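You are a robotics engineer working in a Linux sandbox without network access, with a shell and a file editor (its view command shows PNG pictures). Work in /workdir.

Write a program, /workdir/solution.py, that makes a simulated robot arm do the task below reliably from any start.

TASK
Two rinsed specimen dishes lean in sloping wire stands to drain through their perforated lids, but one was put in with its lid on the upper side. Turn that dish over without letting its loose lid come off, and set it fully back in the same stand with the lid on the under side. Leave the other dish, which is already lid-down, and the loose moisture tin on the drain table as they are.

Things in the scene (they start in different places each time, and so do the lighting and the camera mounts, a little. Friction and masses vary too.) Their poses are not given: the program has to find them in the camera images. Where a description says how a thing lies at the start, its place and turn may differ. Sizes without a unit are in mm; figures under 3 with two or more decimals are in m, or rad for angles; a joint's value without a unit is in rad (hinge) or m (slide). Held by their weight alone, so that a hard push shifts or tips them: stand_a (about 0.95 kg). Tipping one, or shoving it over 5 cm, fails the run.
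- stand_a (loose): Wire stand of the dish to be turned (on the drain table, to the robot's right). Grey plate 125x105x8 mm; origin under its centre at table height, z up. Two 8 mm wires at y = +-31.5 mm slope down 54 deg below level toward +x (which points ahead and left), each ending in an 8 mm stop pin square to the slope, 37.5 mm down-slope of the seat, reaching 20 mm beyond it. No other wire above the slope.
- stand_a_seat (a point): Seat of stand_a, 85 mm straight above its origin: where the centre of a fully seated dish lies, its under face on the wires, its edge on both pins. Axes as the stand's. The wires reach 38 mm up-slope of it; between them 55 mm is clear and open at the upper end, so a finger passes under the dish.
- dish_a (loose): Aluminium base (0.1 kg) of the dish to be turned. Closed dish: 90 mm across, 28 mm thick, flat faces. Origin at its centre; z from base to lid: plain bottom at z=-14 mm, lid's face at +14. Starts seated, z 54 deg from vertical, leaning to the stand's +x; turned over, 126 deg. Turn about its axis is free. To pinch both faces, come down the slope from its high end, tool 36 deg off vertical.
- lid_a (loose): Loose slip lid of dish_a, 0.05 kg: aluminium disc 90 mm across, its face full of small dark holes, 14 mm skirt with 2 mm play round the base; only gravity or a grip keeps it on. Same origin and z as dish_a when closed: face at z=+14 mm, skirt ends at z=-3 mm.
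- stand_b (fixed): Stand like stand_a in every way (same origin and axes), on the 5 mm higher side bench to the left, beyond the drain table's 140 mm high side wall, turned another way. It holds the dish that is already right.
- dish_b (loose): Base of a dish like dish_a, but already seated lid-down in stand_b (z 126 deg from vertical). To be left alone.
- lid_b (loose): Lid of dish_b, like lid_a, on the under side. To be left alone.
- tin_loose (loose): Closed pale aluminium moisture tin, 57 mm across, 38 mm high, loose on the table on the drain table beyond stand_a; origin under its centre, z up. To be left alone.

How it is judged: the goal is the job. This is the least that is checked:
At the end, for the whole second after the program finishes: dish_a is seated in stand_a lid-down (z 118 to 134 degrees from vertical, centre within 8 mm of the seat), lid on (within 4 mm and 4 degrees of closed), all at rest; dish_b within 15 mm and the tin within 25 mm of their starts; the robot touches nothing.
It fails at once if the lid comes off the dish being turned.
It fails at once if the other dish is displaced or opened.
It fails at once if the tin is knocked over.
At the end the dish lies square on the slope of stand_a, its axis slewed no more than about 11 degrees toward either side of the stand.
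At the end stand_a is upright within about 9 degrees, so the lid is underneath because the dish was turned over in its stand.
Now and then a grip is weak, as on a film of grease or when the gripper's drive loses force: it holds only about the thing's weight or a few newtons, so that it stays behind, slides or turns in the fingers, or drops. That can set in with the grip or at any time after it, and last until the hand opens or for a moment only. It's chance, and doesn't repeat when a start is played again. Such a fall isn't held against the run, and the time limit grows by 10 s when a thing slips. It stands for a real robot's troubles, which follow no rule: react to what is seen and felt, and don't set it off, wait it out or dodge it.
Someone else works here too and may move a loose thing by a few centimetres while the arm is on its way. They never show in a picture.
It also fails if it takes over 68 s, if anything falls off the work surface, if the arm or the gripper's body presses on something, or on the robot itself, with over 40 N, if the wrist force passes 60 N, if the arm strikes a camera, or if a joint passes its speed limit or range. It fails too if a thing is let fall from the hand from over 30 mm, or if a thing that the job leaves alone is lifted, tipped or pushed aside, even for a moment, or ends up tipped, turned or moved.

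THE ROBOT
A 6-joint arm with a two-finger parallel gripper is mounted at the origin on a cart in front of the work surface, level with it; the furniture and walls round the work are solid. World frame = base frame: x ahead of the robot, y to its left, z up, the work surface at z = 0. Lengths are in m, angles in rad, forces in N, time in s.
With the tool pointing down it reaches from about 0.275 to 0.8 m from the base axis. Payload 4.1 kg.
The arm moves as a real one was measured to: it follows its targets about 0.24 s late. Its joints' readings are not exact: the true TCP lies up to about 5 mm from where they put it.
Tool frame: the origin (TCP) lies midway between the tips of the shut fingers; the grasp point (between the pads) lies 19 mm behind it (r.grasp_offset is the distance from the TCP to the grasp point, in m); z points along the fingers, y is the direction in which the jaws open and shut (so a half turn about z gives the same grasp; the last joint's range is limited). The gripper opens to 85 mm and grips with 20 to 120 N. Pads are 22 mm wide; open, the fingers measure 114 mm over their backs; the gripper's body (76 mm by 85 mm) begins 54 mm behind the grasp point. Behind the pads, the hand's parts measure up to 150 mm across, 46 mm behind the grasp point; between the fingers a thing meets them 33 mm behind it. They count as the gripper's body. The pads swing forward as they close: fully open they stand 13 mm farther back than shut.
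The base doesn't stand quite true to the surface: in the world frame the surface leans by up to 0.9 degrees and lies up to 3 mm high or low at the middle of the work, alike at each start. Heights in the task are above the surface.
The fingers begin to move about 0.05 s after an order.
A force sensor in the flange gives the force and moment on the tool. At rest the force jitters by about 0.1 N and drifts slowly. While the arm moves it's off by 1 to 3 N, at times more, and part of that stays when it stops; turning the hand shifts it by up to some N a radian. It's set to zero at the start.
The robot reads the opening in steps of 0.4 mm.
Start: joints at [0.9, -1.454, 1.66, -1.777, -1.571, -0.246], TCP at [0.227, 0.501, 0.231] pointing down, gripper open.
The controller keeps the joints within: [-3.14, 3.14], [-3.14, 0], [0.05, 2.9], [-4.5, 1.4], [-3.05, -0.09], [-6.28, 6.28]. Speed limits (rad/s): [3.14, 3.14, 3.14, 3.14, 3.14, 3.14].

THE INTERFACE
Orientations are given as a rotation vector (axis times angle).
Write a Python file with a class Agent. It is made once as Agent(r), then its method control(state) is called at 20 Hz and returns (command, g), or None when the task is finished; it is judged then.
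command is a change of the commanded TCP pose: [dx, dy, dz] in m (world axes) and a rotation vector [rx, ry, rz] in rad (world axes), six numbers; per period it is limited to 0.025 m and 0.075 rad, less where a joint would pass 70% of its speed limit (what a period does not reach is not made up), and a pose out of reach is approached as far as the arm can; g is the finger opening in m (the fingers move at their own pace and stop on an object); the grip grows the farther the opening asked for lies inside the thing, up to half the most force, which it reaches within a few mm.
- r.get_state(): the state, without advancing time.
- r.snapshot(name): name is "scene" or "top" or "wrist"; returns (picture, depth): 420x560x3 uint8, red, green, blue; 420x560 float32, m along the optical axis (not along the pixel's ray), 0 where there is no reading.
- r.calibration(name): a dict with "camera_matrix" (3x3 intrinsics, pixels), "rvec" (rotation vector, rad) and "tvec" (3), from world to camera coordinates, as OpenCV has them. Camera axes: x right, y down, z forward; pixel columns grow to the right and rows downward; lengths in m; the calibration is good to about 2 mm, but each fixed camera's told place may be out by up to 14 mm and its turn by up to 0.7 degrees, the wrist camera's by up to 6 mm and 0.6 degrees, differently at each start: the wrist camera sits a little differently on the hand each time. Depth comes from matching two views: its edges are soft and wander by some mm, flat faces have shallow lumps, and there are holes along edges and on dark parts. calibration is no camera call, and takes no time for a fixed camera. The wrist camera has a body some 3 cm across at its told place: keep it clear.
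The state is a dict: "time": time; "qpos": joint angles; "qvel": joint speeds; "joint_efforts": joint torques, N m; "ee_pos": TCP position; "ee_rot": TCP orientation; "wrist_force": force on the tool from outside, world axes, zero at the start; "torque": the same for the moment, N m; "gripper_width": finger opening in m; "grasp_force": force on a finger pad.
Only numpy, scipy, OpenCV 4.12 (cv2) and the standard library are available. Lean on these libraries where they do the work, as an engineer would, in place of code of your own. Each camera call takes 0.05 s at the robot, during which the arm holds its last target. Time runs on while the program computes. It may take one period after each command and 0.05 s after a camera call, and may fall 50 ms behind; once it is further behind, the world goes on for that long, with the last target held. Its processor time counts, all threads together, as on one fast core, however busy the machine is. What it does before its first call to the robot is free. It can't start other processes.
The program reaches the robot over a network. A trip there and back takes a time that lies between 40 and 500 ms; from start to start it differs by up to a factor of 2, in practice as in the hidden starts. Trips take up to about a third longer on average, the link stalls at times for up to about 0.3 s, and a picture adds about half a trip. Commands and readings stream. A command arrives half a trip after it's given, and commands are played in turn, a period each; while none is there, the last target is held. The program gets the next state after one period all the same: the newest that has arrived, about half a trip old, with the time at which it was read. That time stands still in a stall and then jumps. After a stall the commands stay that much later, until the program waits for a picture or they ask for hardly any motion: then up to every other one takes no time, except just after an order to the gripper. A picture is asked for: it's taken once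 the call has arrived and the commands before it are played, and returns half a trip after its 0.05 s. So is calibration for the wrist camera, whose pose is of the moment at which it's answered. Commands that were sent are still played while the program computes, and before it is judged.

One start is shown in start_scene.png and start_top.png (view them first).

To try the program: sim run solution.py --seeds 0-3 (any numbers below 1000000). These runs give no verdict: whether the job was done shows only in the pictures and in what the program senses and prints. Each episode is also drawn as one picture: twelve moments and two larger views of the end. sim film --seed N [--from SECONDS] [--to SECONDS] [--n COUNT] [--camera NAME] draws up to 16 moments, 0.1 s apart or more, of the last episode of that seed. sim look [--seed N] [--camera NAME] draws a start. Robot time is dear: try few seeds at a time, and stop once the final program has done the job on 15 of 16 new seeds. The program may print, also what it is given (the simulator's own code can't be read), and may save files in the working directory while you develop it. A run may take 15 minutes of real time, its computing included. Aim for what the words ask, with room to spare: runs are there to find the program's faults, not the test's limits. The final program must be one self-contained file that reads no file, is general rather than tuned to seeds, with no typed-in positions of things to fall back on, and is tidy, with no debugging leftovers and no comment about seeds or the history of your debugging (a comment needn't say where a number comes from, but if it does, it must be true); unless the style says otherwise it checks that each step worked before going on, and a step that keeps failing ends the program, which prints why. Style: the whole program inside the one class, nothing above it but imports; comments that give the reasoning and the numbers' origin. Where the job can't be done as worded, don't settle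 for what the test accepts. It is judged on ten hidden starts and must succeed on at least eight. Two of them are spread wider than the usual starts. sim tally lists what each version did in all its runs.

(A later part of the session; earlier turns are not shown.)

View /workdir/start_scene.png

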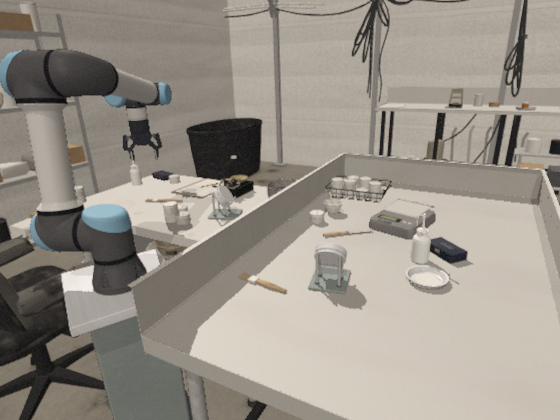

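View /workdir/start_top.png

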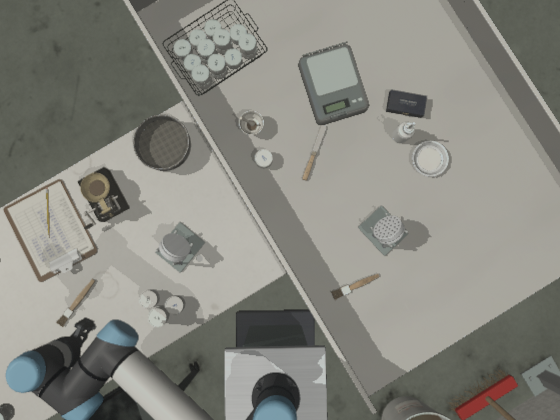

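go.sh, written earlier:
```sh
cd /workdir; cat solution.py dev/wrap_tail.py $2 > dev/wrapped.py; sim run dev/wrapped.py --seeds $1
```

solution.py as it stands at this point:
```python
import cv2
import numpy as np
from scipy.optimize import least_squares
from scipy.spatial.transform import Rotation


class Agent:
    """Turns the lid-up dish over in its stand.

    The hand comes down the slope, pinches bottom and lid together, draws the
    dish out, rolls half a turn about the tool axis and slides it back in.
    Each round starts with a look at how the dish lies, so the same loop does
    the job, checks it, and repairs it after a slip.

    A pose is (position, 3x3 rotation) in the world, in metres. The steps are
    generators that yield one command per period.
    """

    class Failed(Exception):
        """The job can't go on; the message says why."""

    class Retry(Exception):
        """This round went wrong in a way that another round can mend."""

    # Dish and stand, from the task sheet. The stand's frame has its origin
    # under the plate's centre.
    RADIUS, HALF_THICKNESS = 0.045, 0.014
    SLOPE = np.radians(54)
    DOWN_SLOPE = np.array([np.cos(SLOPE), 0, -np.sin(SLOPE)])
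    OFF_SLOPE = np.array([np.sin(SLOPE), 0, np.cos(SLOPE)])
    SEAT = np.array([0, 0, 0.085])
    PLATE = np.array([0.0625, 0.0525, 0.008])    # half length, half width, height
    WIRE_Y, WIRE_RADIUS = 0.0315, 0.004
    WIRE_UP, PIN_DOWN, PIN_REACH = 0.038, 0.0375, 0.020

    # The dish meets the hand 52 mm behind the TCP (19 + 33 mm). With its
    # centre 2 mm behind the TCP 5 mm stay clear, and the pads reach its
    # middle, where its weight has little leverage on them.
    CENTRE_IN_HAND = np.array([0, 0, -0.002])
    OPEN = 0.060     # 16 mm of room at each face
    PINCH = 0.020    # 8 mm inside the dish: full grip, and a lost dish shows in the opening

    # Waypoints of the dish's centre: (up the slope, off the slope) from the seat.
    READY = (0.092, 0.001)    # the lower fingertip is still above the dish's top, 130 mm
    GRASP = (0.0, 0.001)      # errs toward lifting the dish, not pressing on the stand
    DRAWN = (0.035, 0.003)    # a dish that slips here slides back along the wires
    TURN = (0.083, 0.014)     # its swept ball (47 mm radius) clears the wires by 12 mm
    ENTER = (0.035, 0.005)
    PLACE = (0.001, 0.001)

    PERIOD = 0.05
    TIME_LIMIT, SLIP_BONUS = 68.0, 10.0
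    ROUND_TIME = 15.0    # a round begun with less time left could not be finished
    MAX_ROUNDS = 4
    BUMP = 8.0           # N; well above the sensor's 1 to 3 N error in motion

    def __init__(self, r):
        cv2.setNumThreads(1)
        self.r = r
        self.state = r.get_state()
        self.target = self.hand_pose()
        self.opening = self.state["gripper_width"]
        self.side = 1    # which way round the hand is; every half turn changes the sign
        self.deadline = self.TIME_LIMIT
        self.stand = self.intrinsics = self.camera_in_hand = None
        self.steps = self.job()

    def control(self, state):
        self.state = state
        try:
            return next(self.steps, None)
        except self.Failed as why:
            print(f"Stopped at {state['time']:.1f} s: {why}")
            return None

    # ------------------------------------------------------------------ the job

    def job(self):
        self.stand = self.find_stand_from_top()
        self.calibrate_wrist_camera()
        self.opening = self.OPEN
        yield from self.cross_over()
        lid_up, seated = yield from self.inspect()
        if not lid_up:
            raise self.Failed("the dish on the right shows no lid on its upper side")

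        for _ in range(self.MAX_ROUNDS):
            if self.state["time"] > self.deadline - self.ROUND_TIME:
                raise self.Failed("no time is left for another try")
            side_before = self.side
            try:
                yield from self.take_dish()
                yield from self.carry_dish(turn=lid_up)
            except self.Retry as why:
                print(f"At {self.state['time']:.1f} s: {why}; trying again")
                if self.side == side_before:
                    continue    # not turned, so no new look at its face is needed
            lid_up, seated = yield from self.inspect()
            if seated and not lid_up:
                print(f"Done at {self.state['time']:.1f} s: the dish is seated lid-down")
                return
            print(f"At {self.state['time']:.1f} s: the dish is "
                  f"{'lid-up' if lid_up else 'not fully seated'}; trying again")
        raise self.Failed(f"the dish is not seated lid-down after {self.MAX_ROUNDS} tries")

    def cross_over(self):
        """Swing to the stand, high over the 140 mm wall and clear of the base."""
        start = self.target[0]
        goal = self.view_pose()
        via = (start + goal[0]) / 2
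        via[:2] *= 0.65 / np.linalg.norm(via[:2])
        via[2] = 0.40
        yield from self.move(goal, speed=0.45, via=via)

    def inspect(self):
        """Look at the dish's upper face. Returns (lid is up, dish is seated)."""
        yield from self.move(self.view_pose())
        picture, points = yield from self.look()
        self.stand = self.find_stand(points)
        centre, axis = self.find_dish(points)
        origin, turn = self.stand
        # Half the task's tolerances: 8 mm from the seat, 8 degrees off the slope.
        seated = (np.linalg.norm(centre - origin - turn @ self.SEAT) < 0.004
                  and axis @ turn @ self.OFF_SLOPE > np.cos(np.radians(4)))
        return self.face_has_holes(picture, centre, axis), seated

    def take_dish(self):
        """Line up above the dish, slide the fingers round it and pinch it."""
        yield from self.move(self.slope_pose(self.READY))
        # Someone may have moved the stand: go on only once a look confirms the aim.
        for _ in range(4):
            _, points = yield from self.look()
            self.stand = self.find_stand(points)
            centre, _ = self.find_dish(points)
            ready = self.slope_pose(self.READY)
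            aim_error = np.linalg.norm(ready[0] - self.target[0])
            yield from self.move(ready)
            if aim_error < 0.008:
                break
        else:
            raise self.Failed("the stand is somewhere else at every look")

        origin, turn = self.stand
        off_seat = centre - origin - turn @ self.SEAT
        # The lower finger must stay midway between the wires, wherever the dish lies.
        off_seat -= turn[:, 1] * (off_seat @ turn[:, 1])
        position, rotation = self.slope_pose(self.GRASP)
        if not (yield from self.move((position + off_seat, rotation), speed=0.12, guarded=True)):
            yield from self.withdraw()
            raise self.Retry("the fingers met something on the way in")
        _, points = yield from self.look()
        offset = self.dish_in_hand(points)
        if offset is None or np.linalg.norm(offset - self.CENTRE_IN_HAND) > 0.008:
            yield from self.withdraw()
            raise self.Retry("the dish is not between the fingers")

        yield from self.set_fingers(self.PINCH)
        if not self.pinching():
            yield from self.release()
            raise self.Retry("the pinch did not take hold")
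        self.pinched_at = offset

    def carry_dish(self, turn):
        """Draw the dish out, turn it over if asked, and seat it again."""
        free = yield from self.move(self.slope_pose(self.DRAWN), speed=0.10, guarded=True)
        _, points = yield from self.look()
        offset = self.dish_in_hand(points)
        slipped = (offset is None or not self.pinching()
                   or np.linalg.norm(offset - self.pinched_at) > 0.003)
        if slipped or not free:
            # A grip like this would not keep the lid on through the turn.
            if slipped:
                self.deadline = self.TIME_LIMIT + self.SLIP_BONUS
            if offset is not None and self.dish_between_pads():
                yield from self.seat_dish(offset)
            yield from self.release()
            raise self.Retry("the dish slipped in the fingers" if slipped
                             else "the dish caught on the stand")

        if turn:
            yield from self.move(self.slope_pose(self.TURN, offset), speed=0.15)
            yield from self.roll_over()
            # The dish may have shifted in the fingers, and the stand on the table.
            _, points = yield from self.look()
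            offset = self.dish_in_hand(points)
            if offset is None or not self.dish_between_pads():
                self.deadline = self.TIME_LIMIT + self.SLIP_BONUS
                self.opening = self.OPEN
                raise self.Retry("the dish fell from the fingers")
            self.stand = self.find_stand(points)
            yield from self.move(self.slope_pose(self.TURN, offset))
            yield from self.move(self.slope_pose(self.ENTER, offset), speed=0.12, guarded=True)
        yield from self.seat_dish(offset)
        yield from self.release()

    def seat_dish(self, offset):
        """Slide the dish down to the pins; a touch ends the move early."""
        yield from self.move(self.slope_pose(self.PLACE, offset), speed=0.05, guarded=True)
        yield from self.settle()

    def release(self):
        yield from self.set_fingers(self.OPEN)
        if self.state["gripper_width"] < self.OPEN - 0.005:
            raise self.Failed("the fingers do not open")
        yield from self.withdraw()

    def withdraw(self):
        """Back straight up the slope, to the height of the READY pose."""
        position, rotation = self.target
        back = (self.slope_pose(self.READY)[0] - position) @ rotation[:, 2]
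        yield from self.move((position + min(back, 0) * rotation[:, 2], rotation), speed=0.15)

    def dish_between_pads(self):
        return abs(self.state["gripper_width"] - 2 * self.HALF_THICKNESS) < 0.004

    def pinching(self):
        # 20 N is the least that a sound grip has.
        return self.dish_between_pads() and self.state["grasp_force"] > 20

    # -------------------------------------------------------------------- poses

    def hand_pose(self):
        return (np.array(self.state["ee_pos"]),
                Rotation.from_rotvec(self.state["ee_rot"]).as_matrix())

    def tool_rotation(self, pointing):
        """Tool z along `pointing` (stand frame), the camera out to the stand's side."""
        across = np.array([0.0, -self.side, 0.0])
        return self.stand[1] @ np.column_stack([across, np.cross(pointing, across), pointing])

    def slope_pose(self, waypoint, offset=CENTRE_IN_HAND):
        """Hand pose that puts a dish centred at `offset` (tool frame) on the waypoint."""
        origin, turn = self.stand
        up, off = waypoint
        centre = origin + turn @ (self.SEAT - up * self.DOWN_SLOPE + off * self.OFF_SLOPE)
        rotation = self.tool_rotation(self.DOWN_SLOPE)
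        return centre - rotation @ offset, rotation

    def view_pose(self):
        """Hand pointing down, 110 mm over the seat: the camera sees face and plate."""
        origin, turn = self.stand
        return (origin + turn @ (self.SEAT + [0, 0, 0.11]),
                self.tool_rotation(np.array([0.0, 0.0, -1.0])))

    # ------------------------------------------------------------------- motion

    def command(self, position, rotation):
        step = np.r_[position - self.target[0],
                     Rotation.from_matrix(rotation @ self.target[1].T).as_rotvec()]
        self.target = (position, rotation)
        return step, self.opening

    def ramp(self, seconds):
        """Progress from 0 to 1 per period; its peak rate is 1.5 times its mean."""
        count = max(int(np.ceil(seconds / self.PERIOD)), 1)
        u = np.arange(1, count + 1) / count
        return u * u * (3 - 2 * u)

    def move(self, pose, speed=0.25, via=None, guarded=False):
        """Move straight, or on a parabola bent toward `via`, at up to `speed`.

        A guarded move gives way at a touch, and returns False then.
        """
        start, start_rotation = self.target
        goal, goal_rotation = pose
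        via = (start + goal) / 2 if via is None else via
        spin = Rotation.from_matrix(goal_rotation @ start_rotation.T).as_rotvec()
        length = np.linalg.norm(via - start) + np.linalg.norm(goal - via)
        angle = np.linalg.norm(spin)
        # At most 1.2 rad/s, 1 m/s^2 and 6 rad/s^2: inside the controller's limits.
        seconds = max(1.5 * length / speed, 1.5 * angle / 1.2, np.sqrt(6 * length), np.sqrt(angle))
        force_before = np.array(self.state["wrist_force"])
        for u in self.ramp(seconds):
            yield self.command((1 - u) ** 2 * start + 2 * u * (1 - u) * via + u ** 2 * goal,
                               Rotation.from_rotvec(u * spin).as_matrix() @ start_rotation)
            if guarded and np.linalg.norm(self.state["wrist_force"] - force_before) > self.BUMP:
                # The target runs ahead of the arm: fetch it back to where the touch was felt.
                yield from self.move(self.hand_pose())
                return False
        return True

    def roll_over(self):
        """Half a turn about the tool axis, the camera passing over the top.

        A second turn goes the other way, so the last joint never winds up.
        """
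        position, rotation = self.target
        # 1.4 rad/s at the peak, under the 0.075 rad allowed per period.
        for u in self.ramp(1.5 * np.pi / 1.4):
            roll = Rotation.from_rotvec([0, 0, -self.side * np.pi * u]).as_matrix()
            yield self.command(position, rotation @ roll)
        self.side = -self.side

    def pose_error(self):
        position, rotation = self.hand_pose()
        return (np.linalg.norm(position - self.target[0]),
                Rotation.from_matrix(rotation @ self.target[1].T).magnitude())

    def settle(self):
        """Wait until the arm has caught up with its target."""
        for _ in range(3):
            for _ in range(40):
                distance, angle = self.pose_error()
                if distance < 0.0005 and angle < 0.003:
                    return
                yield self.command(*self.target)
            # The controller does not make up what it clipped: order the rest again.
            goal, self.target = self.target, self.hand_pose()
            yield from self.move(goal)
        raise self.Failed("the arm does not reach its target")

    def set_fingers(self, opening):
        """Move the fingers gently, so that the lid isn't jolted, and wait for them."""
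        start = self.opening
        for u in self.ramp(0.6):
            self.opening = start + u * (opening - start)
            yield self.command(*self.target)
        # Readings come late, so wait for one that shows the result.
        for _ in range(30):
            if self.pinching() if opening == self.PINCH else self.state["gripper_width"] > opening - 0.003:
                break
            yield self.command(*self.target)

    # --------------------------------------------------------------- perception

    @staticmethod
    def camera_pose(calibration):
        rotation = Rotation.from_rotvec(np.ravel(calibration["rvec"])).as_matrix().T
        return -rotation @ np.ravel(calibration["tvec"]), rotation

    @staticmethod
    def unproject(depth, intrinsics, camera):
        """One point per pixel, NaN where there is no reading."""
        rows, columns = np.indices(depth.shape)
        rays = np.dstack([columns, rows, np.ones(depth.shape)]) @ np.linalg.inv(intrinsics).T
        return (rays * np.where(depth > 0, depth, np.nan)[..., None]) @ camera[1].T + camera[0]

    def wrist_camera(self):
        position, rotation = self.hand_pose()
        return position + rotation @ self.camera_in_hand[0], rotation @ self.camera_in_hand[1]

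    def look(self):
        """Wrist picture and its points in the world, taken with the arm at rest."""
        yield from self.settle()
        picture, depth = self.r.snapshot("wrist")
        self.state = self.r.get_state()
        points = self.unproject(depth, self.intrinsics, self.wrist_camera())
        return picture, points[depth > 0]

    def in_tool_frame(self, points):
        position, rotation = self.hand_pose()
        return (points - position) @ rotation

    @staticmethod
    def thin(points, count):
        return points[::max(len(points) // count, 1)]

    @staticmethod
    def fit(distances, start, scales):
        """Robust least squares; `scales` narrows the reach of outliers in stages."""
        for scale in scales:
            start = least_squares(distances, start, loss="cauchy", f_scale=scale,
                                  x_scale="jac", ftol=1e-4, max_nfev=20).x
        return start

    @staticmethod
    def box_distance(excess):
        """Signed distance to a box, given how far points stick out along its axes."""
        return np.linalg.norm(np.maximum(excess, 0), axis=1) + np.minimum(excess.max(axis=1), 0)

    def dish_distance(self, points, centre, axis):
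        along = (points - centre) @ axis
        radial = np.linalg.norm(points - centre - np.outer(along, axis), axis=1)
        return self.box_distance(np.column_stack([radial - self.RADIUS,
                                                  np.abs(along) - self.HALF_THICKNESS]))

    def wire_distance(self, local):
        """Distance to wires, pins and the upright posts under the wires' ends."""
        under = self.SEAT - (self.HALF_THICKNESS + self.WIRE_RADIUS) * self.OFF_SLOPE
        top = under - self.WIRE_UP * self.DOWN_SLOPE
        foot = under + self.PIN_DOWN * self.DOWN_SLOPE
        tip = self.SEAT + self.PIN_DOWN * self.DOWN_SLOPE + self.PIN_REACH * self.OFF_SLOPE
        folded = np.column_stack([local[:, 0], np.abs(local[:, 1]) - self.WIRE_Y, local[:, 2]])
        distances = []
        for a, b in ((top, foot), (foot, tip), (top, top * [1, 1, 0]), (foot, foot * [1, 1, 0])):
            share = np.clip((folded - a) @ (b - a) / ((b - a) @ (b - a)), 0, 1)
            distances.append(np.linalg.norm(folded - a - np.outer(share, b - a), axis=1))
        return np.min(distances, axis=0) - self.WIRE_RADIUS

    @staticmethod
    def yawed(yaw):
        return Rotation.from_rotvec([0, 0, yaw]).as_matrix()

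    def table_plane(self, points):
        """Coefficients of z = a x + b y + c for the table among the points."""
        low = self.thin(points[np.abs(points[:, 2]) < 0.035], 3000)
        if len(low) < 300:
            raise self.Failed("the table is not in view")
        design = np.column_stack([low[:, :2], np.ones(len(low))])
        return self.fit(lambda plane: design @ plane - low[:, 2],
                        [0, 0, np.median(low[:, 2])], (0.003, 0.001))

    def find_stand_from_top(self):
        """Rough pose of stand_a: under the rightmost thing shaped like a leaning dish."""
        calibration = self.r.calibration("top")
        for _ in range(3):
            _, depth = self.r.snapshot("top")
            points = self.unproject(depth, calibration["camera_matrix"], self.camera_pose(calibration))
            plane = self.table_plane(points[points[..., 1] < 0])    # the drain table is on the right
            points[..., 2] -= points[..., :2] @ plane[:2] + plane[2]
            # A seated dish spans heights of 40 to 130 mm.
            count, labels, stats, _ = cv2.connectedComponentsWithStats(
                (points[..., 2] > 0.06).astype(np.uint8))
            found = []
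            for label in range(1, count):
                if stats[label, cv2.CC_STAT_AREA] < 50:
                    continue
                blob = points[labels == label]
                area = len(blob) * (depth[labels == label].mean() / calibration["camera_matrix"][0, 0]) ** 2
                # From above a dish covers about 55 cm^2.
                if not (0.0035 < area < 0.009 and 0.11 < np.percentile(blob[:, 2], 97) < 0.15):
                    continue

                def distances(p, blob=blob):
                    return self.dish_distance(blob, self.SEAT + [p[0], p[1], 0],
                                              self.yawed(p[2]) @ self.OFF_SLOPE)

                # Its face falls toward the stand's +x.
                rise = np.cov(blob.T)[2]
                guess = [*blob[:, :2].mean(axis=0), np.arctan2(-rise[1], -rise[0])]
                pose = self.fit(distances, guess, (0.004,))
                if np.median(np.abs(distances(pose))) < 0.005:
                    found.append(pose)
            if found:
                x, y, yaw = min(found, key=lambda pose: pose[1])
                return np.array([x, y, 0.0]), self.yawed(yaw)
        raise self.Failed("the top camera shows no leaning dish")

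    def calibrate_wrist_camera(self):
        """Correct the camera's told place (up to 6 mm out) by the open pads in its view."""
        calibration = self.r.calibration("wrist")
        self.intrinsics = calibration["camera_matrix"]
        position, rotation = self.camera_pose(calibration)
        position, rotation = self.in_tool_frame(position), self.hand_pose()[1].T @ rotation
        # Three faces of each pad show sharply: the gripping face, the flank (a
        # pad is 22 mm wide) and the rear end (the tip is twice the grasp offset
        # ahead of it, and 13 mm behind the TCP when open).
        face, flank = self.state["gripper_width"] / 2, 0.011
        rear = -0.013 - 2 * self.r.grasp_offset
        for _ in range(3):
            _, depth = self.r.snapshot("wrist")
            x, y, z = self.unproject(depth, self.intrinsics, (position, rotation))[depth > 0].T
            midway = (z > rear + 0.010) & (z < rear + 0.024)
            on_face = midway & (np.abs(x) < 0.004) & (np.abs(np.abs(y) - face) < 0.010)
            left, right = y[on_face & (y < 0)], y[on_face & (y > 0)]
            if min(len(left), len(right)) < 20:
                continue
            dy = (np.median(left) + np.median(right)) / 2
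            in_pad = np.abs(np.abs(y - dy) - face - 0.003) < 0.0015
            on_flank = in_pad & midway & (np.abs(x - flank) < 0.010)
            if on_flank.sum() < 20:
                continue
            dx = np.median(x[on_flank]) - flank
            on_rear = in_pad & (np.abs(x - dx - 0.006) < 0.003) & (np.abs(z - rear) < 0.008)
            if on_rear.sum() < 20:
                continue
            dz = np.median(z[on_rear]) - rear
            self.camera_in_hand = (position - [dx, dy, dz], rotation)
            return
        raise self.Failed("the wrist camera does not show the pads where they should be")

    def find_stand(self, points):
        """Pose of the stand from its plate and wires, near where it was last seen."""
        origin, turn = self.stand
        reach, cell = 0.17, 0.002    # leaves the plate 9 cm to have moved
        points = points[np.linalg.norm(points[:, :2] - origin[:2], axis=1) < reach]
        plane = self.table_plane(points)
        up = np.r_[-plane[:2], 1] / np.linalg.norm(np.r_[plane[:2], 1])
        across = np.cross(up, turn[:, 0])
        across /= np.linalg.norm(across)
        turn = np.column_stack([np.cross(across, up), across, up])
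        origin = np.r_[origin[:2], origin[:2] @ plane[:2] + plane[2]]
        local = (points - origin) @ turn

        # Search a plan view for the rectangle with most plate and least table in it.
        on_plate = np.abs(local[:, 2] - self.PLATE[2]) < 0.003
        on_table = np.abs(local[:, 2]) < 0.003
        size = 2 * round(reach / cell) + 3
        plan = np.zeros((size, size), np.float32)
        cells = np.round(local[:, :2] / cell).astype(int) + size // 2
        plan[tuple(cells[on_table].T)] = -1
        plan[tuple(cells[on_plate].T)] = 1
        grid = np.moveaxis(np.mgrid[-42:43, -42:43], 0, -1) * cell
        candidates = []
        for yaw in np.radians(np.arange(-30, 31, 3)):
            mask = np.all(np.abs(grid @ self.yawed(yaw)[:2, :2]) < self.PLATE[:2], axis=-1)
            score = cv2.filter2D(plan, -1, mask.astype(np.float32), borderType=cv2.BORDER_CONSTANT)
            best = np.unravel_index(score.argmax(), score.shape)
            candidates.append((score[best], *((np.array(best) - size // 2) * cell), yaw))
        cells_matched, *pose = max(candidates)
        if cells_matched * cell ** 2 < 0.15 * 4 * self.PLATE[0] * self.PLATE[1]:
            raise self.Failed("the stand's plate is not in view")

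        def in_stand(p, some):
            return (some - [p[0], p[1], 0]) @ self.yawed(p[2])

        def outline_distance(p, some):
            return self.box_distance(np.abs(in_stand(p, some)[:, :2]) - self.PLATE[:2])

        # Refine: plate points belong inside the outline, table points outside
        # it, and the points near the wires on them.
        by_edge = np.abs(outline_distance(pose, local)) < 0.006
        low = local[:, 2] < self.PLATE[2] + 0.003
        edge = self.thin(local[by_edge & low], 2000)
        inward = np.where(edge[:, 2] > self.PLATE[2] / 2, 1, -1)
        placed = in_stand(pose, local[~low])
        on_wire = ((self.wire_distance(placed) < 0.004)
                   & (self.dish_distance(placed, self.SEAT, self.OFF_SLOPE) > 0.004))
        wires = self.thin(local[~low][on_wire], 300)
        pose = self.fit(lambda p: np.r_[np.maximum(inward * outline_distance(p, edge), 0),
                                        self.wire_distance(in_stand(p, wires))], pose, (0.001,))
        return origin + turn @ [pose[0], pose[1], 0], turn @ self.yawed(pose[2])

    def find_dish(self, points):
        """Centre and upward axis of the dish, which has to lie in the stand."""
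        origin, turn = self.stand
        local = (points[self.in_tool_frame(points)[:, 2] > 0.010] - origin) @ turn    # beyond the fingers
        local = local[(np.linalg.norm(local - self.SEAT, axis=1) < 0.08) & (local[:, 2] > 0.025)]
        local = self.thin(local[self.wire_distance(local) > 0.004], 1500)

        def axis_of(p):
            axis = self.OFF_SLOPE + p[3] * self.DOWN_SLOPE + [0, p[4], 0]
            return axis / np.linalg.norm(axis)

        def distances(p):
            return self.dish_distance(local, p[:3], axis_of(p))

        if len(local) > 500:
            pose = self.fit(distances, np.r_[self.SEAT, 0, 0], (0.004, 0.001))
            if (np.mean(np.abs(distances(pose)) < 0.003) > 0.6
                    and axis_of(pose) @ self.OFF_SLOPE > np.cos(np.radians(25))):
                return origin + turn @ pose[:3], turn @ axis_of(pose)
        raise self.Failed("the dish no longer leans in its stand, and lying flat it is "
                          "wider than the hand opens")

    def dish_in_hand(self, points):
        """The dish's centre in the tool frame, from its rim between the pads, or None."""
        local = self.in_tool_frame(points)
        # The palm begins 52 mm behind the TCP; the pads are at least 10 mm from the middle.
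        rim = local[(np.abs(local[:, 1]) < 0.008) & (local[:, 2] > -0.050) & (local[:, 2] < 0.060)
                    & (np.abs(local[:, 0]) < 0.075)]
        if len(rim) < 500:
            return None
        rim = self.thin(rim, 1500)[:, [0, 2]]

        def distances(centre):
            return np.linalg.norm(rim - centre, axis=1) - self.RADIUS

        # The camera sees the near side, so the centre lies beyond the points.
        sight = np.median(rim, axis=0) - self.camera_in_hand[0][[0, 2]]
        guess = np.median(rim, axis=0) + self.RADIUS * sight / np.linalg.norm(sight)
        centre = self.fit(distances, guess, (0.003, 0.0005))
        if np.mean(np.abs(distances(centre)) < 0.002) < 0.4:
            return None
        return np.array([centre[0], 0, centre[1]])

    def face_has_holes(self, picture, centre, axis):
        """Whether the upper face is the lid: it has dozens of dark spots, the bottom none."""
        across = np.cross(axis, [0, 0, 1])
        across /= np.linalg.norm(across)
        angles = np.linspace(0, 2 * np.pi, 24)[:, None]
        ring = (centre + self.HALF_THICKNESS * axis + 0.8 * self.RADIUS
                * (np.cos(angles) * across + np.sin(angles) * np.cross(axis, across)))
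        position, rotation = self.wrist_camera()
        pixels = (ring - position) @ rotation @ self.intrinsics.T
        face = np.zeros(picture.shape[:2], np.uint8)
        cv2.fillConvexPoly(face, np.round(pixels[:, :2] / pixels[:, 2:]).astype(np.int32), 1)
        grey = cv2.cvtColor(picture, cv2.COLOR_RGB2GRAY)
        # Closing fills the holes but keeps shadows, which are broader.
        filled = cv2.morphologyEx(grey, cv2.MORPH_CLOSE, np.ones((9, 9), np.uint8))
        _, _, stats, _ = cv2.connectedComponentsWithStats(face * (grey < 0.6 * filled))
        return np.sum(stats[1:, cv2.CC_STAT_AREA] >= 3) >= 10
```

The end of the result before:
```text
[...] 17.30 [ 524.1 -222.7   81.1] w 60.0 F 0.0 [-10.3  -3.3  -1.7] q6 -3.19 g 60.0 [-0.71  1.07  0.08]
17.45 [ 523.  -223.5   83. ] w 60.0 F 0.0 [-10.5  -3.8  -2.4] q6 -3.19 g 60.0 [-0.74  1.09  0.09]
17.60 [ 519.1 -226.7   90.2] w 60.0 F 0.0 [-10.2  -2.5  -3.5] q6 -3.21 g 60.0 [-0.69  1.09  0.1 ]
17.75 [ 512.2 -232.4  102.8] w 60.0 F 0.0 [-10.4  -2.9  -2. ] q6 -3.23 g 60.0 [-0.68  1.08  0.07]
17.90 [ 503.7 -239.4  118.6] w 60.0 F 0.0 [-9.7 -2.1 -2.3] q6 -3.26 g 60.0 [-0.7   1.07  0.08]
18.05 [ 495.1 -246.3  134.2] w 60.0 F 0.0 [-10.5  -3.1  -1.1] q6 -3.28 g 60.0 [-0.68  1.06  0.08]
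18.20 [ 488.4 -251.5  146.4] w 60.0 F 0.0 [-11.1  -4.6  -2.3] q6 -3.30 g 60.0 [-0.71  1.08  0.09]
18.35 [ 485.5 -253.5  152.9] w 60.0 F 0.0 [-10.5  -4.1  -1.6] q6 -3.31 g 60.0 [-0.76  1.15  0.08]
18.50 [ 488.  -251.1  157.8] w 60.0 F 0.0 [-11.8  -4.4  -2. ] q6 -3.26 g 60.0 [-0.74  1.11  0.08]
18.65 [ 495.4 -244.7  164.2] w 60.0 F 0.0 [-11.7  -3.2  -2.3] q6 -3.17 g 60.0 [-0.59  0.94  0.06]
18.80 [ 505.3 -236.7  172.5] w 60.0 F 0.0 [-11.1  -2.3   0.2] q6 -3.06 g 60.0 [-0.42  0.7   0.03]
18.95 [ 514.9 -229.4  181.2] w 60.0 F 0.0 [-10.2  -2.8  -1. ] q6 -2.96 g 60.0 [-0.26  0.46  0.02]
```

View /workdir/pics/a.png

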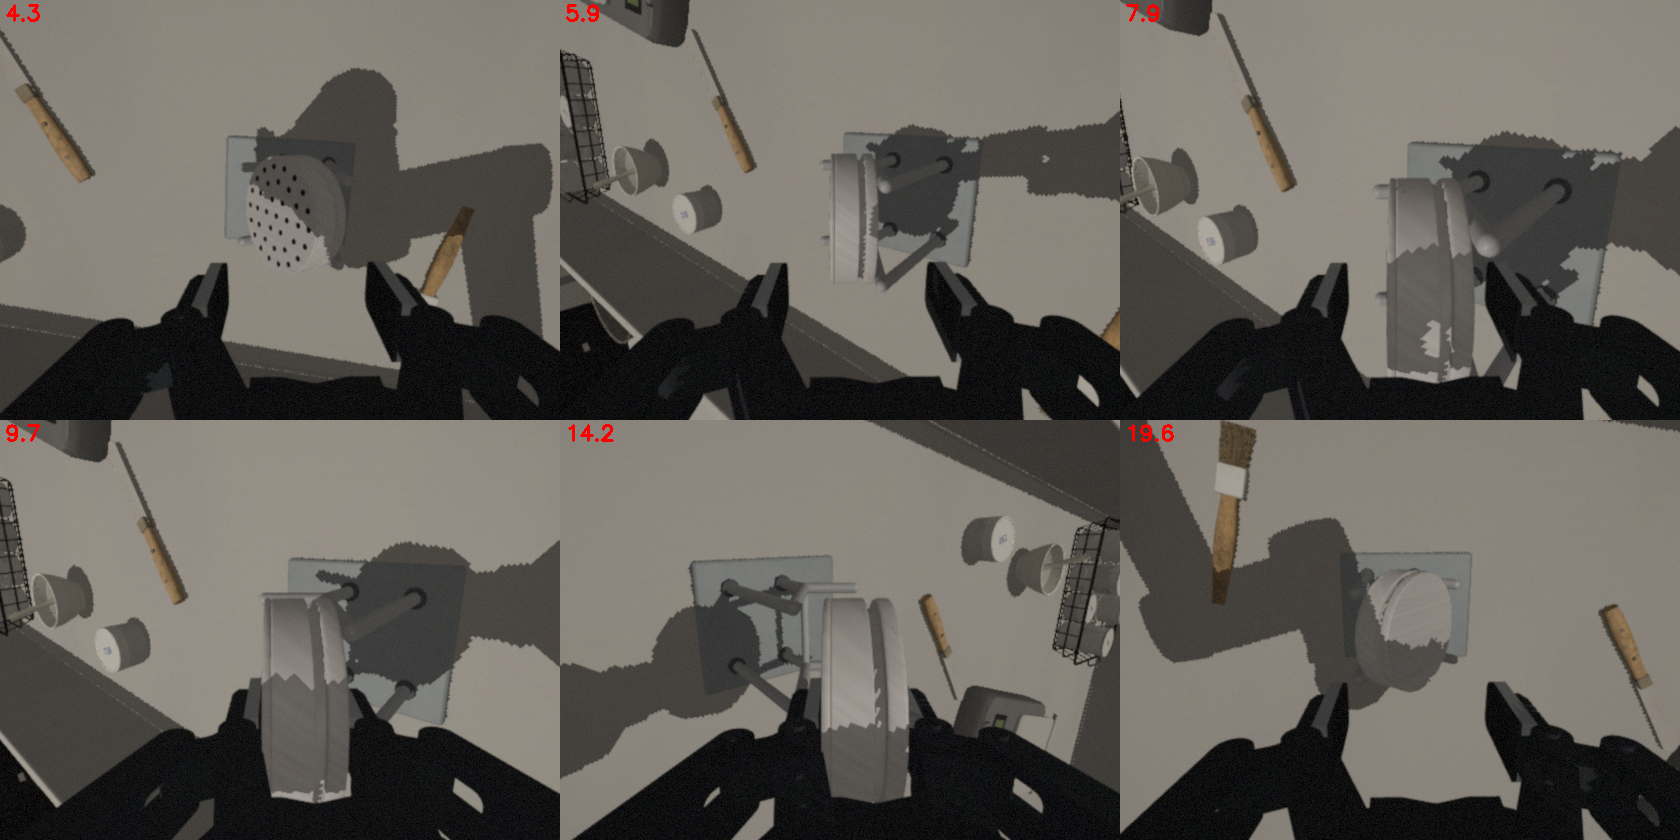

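```bash
cd /workdir; bash dev/go.sh 2-9 | grep -v drawn
```

```text
seed 2: ran (21.53 s, 0.33 s of it while the program computed)
  peaks (forces smoothed over 0.04 s; joint_speed as a share of its limit): {'wrist_N': 2.76, 'joint_speed': 0.43}
  printed:
    4.5 stand [ 513.2 -269.2   -2.9   38.1]
        dish s,y,n [ 1.2 -0.1 -0.5] [ 0.1 -0.3]
    6.1 stand [ 513.9 -269.4   -2.8   37.9]
        dish s,y,n [ 0.9  0.1 -0.5] [-1.8 -0.6]
    8.2 in hand [-0.7  0.  -1.5] w 60.0 F 0.0
    10.0 in hand [-0.8  0.  -1.5] w 27.2 F 58.9
    14.6 in hand [-0.7  0.  -1.5] w 27.2 F 59.0
    14.6 stand [ 515.5 -268.4   -2.3   37.6]
    20.1 stand [ 515.4 -267.5   -2.9   37.8]
        dish s,y,n [ 0.9 -0.  -0.7] [0.1 0.1]
    Done at 20.1 s: the dish is seated lid-down
    /workdir/dev/r_515395.pkl
seed 3: ran (22.18 s, 0.38 s of it while the program computed)
  peaks (forces smoothed over 0.04 s; joint_speed as a share of its limit): {'wrist_N': 3.19, 'joint_speed': 0.43}
  printed:
    4.9 stand [ 545.8 -331.7   -5.1   57.1]
        dish s,y,n [ 0.2 -0.2 -0.1] [ 0.2 -0.1]
    6.5 stand [ 547.  -332.3   -4.2   56.9]
        dish s,y,n [ 0.4 -0.   0.1] [-1.3 -0.7]
    8.7 in hand [-0.2  0.  -2.1] w 60.0 F 0.0
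    10.6 in hand [-0.2  0.  -2. ] w 27.2 F 59.0
    15.2 in hand [-0.1  0.  -1.9] w 27.2 F 59.1
    15.2 stand [ 547.2 -334.6   -4.9   56.9]
    20.7 stand [ 546.2 -334.1   -5.1   57. ]
        dish s,y,n [ 0.1 -0.3 -0.3] [-0.1 -0. ]
    Done at 20.7 s: the dish is seated lid-down
    /workdir/dev/r_546162.pkl
seed 4: ran (21.92 s, 0.36 s of it while the program computed)
  peaks (forces smoothed over 0.04 s; joint_speed as a share of its limit): {'wrist_N': 3.57, 'joint_speed': 0.43}
  printed:
    4.7 stand [ 609.3 -290.2   -6.2   35.3]
        dish s,y,n [0. 0. 0.] [-0.3 -0.2]
    6.4 stand [ 610.  -291.4   -5.2   35.2]
        dish s,y,n [0.4 0.  0.4] [-1.4 -0.9]
    8.5 in hand [-0.2  0.  -2.3] w 60.0 F 0.0
    10.4 in hand [-0.2  0.  -2.1] w 27.2 F 59.0
    15.0 in hand [-0.2  0.  -2.1] w 27.2 F 59.0
    15.0 stand [ 609.9 -293.    -5.5   35. ]
    20.5 stand [ 609.1 -291.9   -6.2   35. ]
        dish s,y,n [-0.  -0.1 -0.1] [0.1 0.2]
    Done at 20.5 s: the dish is seated lid-down
    /workdir/dev/r_609075.pkl
seed 5: ran (21.7 s, 0.35 s of it while the program computed)
  peaks (forces smoothed over 0.04 s; joint_speed as a share of its limit): {'wrist_N': 4.11, 'joint_speed': 0.43}
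  printed:
    4.4 stand [ 520.3 -175.3   -4.    25.2]
        dish s,y,n [ 0.4  0.3 -0.1] [-0.1 -0.1]
    6.1 stand [ 520.7 -175.4   -3.2   24.9]
        dish s,y,n [0.5 0.1 0.2] [-1.6 -0.6]
    8.2 in hand [-0.5  0.  -2.2] w 60.0 F 0.0
    10.1 in hand [-0.6  0.  -2. ] w 27.2 F 59.0
    14.8 in hand [-0.7  0.  -2.1] w 27.2 F 59.0
    14.8 stand [ 521.  -175.7   -3.3   24.9]
    20.3 stand [ 520.4 -175.2   -3.9   25. ]
        dish s,y,n [-0.1  0.1  0. ] [ 0.2 -0. ]
    Done at 20.3 s: the dish is seated lid-down
    /workdir/dev/r_520389.pkl
seed 6: ran (21.46 s, 0.35 s of it while the program computed)
  peaks (forces smoothed over 0.04 s; joint_speed as a share of its limit): {'wrist_N': 3.83, 'joint_speed': 0.43}
  printed:
    4.3 stand [ 511.  -195.5   -3.9   48.9]
        dish s,y,n [ 0.4 -0.  -0. ] [-0.2 -0.1]
    6.0 stand [ 512.2 -196.1   -3.    48.8]
        dish s,y,n [ 0.4  0.1 -0. ] [-1.3 -0.7]
    8.0 in hand [-0.2  0.  -1.9] w 60.0 F 0.0
    9.8 in hand [-0.3  0.  -1.9] w 27.2 F 59.0
    14.4 in hand [-0.2  0.  -1.8] w 27.2 F 59.0
    14.4 stand [ 512.4 -198.1   -3.6   48.6]
    20.0 stand [ 511.4 -197.5   -3.9   48.6]
        dish s,y,n [ 0.2 -0.  -0.2] [0.1 0.1]
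    Done at 20.0 s: the dish is seated lid-down
    /workdir/dev/r_511369.pkl
seed 7: ran (21.36 s, 0.38 s of it while the program computed)
  peaks (forces smoothed over 0.04 s; joint_speed as a share of its limit): {'wrist_N': 3.99, 'joint_speed': 0.43}
  printed:
    4.3 stand [ 440.3 -170.5   -1.8   18.7]
        dish s,y,n [ 0.9  0.1 -0.2] [-0.  -0.1]
    5.9 stand [ 441.3 -171.5   -1.3   18.5]
        dish s,y,n [ 0.7  0.1 -0.2] [-1.5 -0.1]
    8.0 in hand [-0.   0.  -1.9] w 60.0 F 0.0
    9.8 in hand [-0.1  0.  -1.7] w 27.2 F 59.0
    14.4 in hand [-0.1  0.  -1.7] w 27.2 F 59.0
    14.4 stand [ 443.  -173.9   -1.2   18.2]
    19.9 stand [ 442.4 -172.9   -1.8   18.5]
        dish s,y,n [ 0.5 -0.5 -0.3] [ 0.4 -0.2]
    Done at 19.9 s: the dish is seated lid-down
    /workdir/dev/r_442443.pkl
seed 8: ran (20.73 s, 0.36 s of it while the program computed)
  peaks (forces smoothed over 0.04 s; joint_speed as a share of its limit): {'wrist_N': 3.08, 'joint_speed': 0.43}
  printed:
    4.1 stand [ 522.3 -133.2   -3.7   68.5]
        dish s,y,n [ 0.6 -0.1 -0.1] [-0.1  0. ]
    5.6 stand [ 523.4 -133.    -3.4   68.5]
        dish s,y,n [ 0.7  0.2 -0. ] [-1.6 -1.2]
    7.6 in hand [-0.5  0.  -1.9] w 60.0 F 0.0
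    9.4 in hand [-0.6  0.  -2. ] w 27.2 F 59.0
    13.9 in hand [-0.5  0.  -1.9] w 27.2 F 59.0
    13.9 stand [ 524.6 -131.6   -2.9   68.2]
    19.3 stand [ 524.2 -131.2   -3.5   68.5]
        dish s,y,n [ 0.5  0.1 -0.4] [-0.   0.2]
    Done at 19.3 s: the dish is seated lid-down
    /workdir/dev/r_524188.pkl
seed 9: ran (21.33 s, 0.37 s of it while the program computed)
  peaks (forces smoothed over 0.04 s; joint_speed as a share of its limit): {'wrist_N': 2.95, 'joint_speed': 0.43}
  printed:
    4.4 stand [ 564.7 -247.5   -4.8   66.6]
        dish s,y,n [ 0.6  0.  -0.2] [-0.1 -0. ]
    6.1 stand [ 565.6 -247.2   -4.2   66. ]
        dish s,y,n [0.6 0.3 0.2] [-1.6 -0.6]
    8.1 in hand [-1.2  0.  -1.8] w 60.0 F 0.0
    10.0 in hand [-1.2  0.  -1.7] w 27.2 F 59.0
    14.5 in hand [-1.2  0.  -1.7] w 27.2 F 59.0
    14.5 stand [ 563.8 -245.8   -4.2   66.4]
    19.9 stand [ 562.5 -245.4   -4.6   66.4]
        dish s,y,n [ 0.2  0.4 -0.1] [0.1 0.1]
    Done at 19.9 s: the dish is seated lid-down
    /workdir/dev/r_562546.pkl
8 run
```

```bash
cd /workdir; python - <<'E'
s=open('solution.py').read()
def rep(a,b):
    global s
    assert s.count(a)==1,a
    s=s.replace(a,b)
def between(a,b,new):
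    global s
    i=s.index(a);j=s.index(b,i);s=s[:i]+new+s[j:]
between("    # Waypoints of the dish's centre","    PERIOD =",'''    # Waypoints of the dish's centre: (up the slope, off the slope) from the seat.
    READY = (0.092, 0.001)    # the lower fingertip is still above the dish's top, 130 mm
    NEAR = (0.052, 0.001)     # the fingertips are just short of the rim
    SEATED = (0.001, 0.001)   # errs toward lifting the dish, not pressing on the stand
    DRAWN = (0.030, 0.004)    # a dish that slips here slides back along the wires
    # Turning, the dish sweeps a ball of 47 mm radius. Here that clears the wires
    # by 17 mm, and still misses them if the dish has slid 30 mm in the fingers.
    TURN = (0.086, 0.019)

''')
rep("    ROUND_TIME = 15.0    # a round begun with less time left could not be finished","    ROUND_TIME = 18.0    # a round begun with less time left could not be finished")
rep("    BUMP = 8.0           # N; well above the sensor's 1 to 3 N error in motion","    BUMP = 6.0           # N; twice the sensor's usual error in motion")
between("            side_before = self.side\n","            lid_up, seated = yield from self.inspect()\n            if seated",'''            side_before = self.side
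            try:
                offset = yield from self.take_dish()
                yield from self.carry_dish(offset, turn=lid_up)
            except self.Retry as why:
                print(f"At {self.state['time']:.1f} s: {why}")
                if self.side == side_before:
                    continue    # not turned, so the same face is still up
''')
rep('''            print(f"At {self.state['time']:.1f} s: the dish is "
                  f"{'lid-up' if lid_up else 'not fully seated'}; trying again")''','''            print(f"At {self.state['time']:.1f} s: the dish is "
                  f"{'lid-up' if lid_up else 'not fully seated'}")''')
between("    def take_dish(self):","    def release(self):",'''    def take_dish(self):
        """Slide the fingers round the dish and pinch it. Returns its place in the hand."""
        yield from self.line_up()
        free = yield from self.move(self.slope_pose(self.SEATED, self.CENTRE_IN_HAND - self.unseated),
                                    speed=0.06, guarded=True)
        if not free:
            yield from self.withdraw()
            raise self.Retry("the fingers met something on the way in")
        _, points = yield from self.look()
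        offset = self.dish_in_hand(points)
        if offset is None or np.linalg.norm(offset - self.CENTRE_IN_HAND) > 0.012:
            yield from self.withdraw()
            raise self.Retry("the dish is not between the fingers")

        yield from self.set_fingers(self.PINCH, until=self.pinching)
        if not self.pinching():
            yield from self.release()
            raise self.Retry("the pinch did not take hold")
        return offset

    def line_up(self):
        """Bring the open hand to just short of the dish.

        Someone may move the stand meanwhile, so the hand only goes nearer
        while each look finds the stand where the one before did.
        """
        waypoint = self.READY
        for _ in range(6):
            aim = self.slope_pose(waypoint, self.CENTRE_IN_HAND)
            yield from self.move(aim, speed=0.25 if waypoint == self.READY else 0.10)
            _, points = yield from self.look()
            self.stand = self.find_stand(points)
            centre, _ = self.find_dish(points)
            if np.linalg.norm(self.slope_pose(waypoint, self.CENTRE_IN_HAND)[0] - aim[0]) > 0.005:
                yield from self.withdraw()
                waypoint = self.READY
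            elif waypoint == self.READY:
                waypoint = self.NEAR
            else:
                # Follow a dish that is off its seat, but not sideways: the
                # lower finger has to stay between the wires.
                self.unseated = (centre - self.seat()) @ aim[1] * [0, 1, 1]
                return
        raise self.Failed("the stand is somewhere else at every look")

    def carry_dish(self, offset, turn):
        """Draw the dish out, turn it over if asked, and leave it seated."""
        # Only the pinch keeps the lid on in the turn, so any sign of a poor
        # grip sends the dish back for a fresh one.
        for waypoint in (self.DRAWN, self.TURN) if turn else ():
            yield from self.move(self.slope_pose(waypoint, offset), speed=0.12)
            seen, _ = yield from self.look_at_held_dish()
            # A sound grip holds the dish to within 0.5 mm in these pictures.
            if np.linalg.norm(seen - offset) > 0.0015 or not self.pinching():
                self.deadline = self.TIME_LIMIT + self.SLIP_BONUS
                yield from self.seat_dish(seen)
                raise self.Retry("the grip is weak, so the dish was put back")
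        if turn:
            yield from self.roll_over()
            # The dish may have shifted in the fingers, and the stand on the table.
            offset, points = yield from self.look_at_held_dish()
            self.stand = self.find_stand(points)
            yield from self.move(self.slope_pose(self.TURN, offset))
        yield from self.seat_dish(offset)

    def look_at_held_dish(self):
        """Returns the dish's place in the hand and the points seen; lets go if it is lost."""
        _, points = yield from self.look()
        offset = self.dish_in_hand(points)
        if offset is None or not self.dish_between_pads():
            self.deadline = self.TIME_LIMIT + self.SLIP_BONUS
            yield from self.release()
            raise self.Retry("the dish slid out of the fingers")
        return offset, points

    def seat_dish(self, offset):
        """Slide the dish down to the pins, and let go once a look shows it there."""
        for _ in range(4):
            position, rotation = self.target
            to_seat = self.seat() - position - rotation @ offset
            if np.linalg.norm(to_seat) < 0.004:
                yield from self.release()
                return
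            if to_seat @ rotation[:, 2] > self.DRAWN[0] + 0.010:
                yield from self.move(self.slope_pose(self.DRAWN, offset), speed=0.10, guarded=True)
            else:
                # Slowly, as a dish that slid forward meets the pins early.
                yield from self.move(self.slope_pose(self.SEATED, offset), speed=0.03, guarded=True)
            offset, _ = yield from self.look_at_held_dish()
        raise self.Failed("the dish does not go down to its seat")

''')
between("    def release(self):","    def withdraw",'''    def release(self):
        def opened():
            return self.state["gripper_width"] > self.OPEN - 0.003

        yield from self.set_fingers(self.OPEN, until=opened)
        if not opened():
            raise self.Failed("the fingers do not open")
        yield from self.withdraw()

''')
rep("back = (self.slope_pose(self.READY)[0] - position) @ rotation[:, 2]","back = (self.slope_pose(self.READY, self.CENTRE_IN_HAND)[0] - position) @ rotation[:, 2]")
rep('''        return abs(self.state["gripper_width"] - 2 * self.HALF_THICKNESS) < 0.004''','''        # Without its lid the dish would be 3 mm thinner.
        return abs(self.state["gripper_width"] - 2 * self.HALF_THICKNESS) < 0.0025''')
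rep("def slope_pose(self, waypoint, offset=CENTRE_IN_HAND):","def slope_pose(self, waypoint, offset):")
rep('''        origin, turn = self.stand
        up, off = waypoint
        centre = origin + turn @ (self.SEAT - up * self.DOWN_SLOPE + off * self.OFF_SLOPE)
''','''        up, off = waypoint
        centre = self.seat() + self.stand[1] @ (off * self.OFF_SLOPE - up * self.DOWN_SLOPE)
''')
rep('''        origin, turn = self.stand
        return (origin + turn @ (self.SEAT + [0, 0, 0.11]),
                self.tool_rotation(np.array([0.0, 0.0, -1.0])))''','''        return self.seat() + [0, 0, 0.11], self.tool_rotation(np.array([0.0, 0.0, -1.0]))''')
rep('''    def tool_rotation(self''','''    def seat(self):
        return self.stand[0] + self.stand[1] @ self.SEAT

    def tool_rotation(self''')
rep('''        origin, turn = self.stand
        # Half the task's tolerances: 8 mm from the seat, 8 degrees off the slope.
        seated = (np.linalg.norm(centre - origin - turn @ self.SEAT) < 0.004
                  and axis @ turn @ self.OFF_SLOPE > np.cos(np.radians(4)))''','''        # Half the task's tolerances of 8 mm from the seat and 8 degrees off the slope.
        seated = (np.linalg.norm(centre - self.seat()) < 0.004
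                  and axis @ self.stand[1] @ self.OFF_SLOPE > np.cos(np.radians(4)))''')
# line_up returns the offset rather than storing it
rep('''        yield from self.line_up()
        free = yield from self.move(self.slope_pose(self.SEATED, self.CENTRE_IN_HAND - self.unseated),
                                    speed=0.06, guarded=True)
        if not free:''','''        centre = yield from self.line_up()
        # Follow a dish that is off its seat, but not sideways: the lower finger
        # has to stay between the wires.
        position, rotation = self.slope_pose(self.SEATED, self.CENTRE_IN_HAND)
        position += rotation @ ((centre - self.seat()) @ rotation * [0, 1, 1])
        if not (yield from self.move((position, rotation), speed=0.06, guarded=True)):''')
rep('''                # Follow a dish that is off its seat, but not sideways: the
                # lower finger has to stay between the wires.
                self.unseated = (centre - self.seat()) @ aim[1] * [0, 1, 1]
                return
''','''                return centre
''')
rep('"""Bring the open hand to just short of the dish.','"""Bring the open hand to just short of the dish. Returns the dish\'s centre.')
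rep('''                # The target runs ahead of the arm: fetch it back to where the touch was felt.
                yield from self.move(self.hand_pose())
''','''                # The target runs ahead of the arm: fetch it back to where the touch was felt.
                ahead, felt = self.target[0], self.hand_pose()[0]
                count = int(np.linalg.norm(felt - ahead) / 0.015) + 1
                for position in np.linspace(ahead, felt, count + 1)[1:]:
                    yield self.command(position, self.target[1])
''')
rep('''        # 1.4 rad/s at the peak, under the 0.075 rad allowed per period.
        for u in self.ramp(1.5 * np.pi / 1.4):
            roll = Rotation.from_rotvec([0, 0, -self.side * np.pi * u]).as_matrix()
            yield self.command(position, rotation @ roll)
''','''        # 52 periods with ramps of 8 give 0.070 rad per period, where 0.075 is allowed.
        periods = np.arange(1, 53)
        rate = np.minimum(np.minimum(periods, periods[::-1]), 8)
        for angle in np.pi * np.cumsum(rate) / rate.sum():
            yield self.command(position, rotation @ self.about_z(-self.side * angle))
''')
s=s.replace("self.yawed(","self.about_z(").replace("def yawed(yaw):\n        return Rotation.from_rotvec([0, 0, yaw])","def about_z(angle):\n        return Rotation.from_rotvec([0, 0, angle])")
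between("    def set_fingers(self","    # --------------------------------------------------------------- perception",'''    def set_fingers(self, opening, until):
        """Move the fingers gently, so that the lid isn't jolted, and wait for the result."""
        start = self.opening
        for u in self.ramp(0.6):
            self.opening = start + u * (opening - start)
            yield self.command(*self.target)
        # The slowest trip over the network, with a stall, takes about 1 s.
        for _ in range(24):
            if until():
                return
            yield self.command(*self.target)

''')
open('solution.py','w').write(s)
E
cat > dev/f_behind.py <<'E'
W=Agent
class Agent(W):
    # first grip is loose from the start of the draw; stand estimate spoiled by 35 mm / 10 deg once
    n=0; loose=False
    def cross_over(s):
        s.stand=(s.stand[0]+[.02,.03,0],s.stand[1]@s.about_z(.17)); yield from W.cross_over(s)
    def line_up(s):
        if s.n==0: s.stand=(s.stand[0]+[.025,-.025,0],s.stand[1]@s.about_z(-.15))
        return (yield from W.line_up(s))
    def carry_dish(s,o,turn):
        s.n+=1
        if s.n==1: s.opening=.029
        yield from W.carry_dish(s,o,turn)
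E
cat > dev/f_mid.py <<'E'
W=Agent
class Agent(W):
    # brief loosening half way through the roll
    n=0
    def roll_over(s):
        s.n+=1
        for i,(c,g) in enumerate(W.roll_over(s)):
            yield c,(.0284 if s.n==1 and 26<=i<26+LOOSE else g)
E
cat > dev/f_pre.py <<'E'
W=Agent
class Agent(W):
    # grip lost for good at the top, just as the roll starts
    n=0
    def roll_over(s):
        s.n+=1
        for i,(c,g) in enumerate(W.roll_over(s)):
            yield c,(.0284 if s.n==1 and i<16 else g)
E
bash dev/go.sh 10 dev/f_behind.py; (cat dev/f_mid.py; echo LOOSE=3) > dev/f.py; bash dev/go.sh 11 dev/f.py; bash dev/go.sh 12 dev/f_pre.py
```

```text
seed 10: ran (35.3 s, 0.68 s of it while the program computed)
  peaks (forces smoothed over 0.04 s; joint_speed as a share of its limit): {'wrist_N': 3.56, 'joint_speed': 0.44}
  printed:
    4.5 stand [ 674.3 -229.2   -5.9   54.9]
        dish s,y,n [ 1.   0.  -0.1] [-0.1 -0.1]
    6.2 stand [ 674.5 -230.    -5.1   54.6]
        dish s,y,n [ 0.8  0.1 -1.5] [1.3 0.2]
    7.6 stand [ 674.9 -229.3   -4.8   54.5]
        dish s,y,n [ 0.8  0.4 -0.3] [-1.4 -0.4]
    9.0 stand [ 674.6 -229.4   -5.2   54.5]
        dish s,y,n [1.1 0.2 0.8] [-2.8 -0.9]
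    11.1 in hand [-0.5  0.  -1.3] w 60.0 F 0.0
    12.9 in hand [-0.3  0.  10. ] w 28.9 F 0.9
    14.3 in hand [-0.3  0.  10.1] w 28.9 F 0.8
    At 15.8 s: the grip is weak, so the dish was put back
    16.5 stand [ 674.9 -229.5   -4.7   54.5]
        dish s,y,n [ 0.8  0.3 -0.3] [-1.6 -0.5]
    18.0 stand [ 674.7 -229.4   -5.1   54.4]
        dish s,y,n [1.2 0.1 0.5] [-2.3 -0.1]
    20.0 in hand [-0.5  0.  -1.4] w 60.0 F 0.0
    21.8 in hand [-0.4  0.  -1.1] w 27.2 F 59.0
    23.4 in hand [-0.4  0.  -1.2] w 27.2 F 59.0
    26.8 in hand [-0.4  0.  -1.2] w 27.2 F 59.1
    26.8 stand [ 674.2 -231.2   -5.6   54.3]
    28.6 in hand [-0.5  0.  -1.2] w 27.2 F 59.2
    30.6 in hand [-0.5  0.  -1.2] w 27.2 F 59.2
    33.9 stand [ 672.7 -230.7   -5.6   54.7]
        dish s,y,n [ 1.   0.  -0.2] [ 0.2 -0.1]
    Done at 33.9 s: the dish is seated lid-down
    /workdir/dev/r_672709.pkl
seed 10 drawn, picture: /workdir/pics/film_16_10.png
1 run
seed 11: ran (19.88 s, 0.33 s of it while the program computed)
  peaks (forces smoothed over 0.04 s; joint_speed as a share of its limit): {'wrist_N': 3.31, 'joint_speed': 0.44}
  printed:
    4.7 stand [ 484.8 -317.6   -3.3   31.8]
        dish s,y,n [ 0.6 -0.  -0.6] [ 0.1 -0.2]
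    6.3 stand [ 485.6 -318.5   -3.2   31.5]
        dish s,y,n [ 0.7  0.2 -0.6] [-1.  -0.1]
    7.6 stand [ 485.6 -318.1   -3.2   31.5]
        dish s,y,n [ 1.2 -0.1  0.3] [-2.2 -0.6]
    9.6 in hand [-0.2  0.  -1.5] w 60.0 F 0.0
    11.3 in hand [-0.2  0.  -1.4] w 27.2 F 59.0
    12.8 in hand [-0.2  0.  -1.4] w 27.2 F 59.0
    16.1 in hand None w 20.1 F 0.0
    At 16.9 s: the dish slid out of the fingers
    18.5 stand [ 489.  -316.1   -3.    31.6]
    Stopped at 18.3 s: the dish no longer leans in its stand, and lying flat it is wider than the hand opens
    /workdir/dev/r_488973.pkl
seed 11 drawn, picture: /workdir/pics/film_17_11.png
1 run
seed 12: ran (23.94 s, 0.48 s of it while the program computed)
  peaks (forces smoothed over 0.04 s; joint_speed as a share of its limit): {'wrist_N': 4.24, 'joint_speed': 0.44}
  printed:
    4.3 stand [ 602.3 -242.6   -6.1   44.4]
        dish s,y,n [0.2 0.5 0.2] [-0.1 -0.1]
    6.0 stand [ 602.6 -242.6   -4.9   44.1]
        dish s,y,n [0.2 0.1 0.4] [-1.1 -0.1]
    7.3 stand [ 602.3 -242.7   -5.    44.2]
        dish s,y,n [0.5 0.  0.9] [-2.1 -0. ]
    9.2 in hand [-0.2  0.  -1.5] w 60.0 F 0.0
    10.9 in hand [-0.3  0.  -1.4] w 27.2 F 59.0
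    12.4 in hand [-0.3  0.  -1.4] w 27.2 F 59.0
    15.7 in hand [-2.2  0.   5. ] w 27.2 F 60.2
    15.7 stand [ 601.7 -244.    -5.5   44.3]
    17.5 in hand [-2.1  0.   5.1] w 27.2 F 60.2
    19.4 in hand [-2.2  0.   5.1] w 27.2 F 60.2
    22.4 stand [ 600.7 -244.    -5.9   44.4]
        dish s,y,n [ 0.2 -0.   0.2] [0.1 0.2]
    Done at 22.4 s: the dish is seated lid-down
    /workdir/dev/r_600663.pkl
seed 12 drawn, picture: /workdir/pics/film_18_12.png
1 run
```

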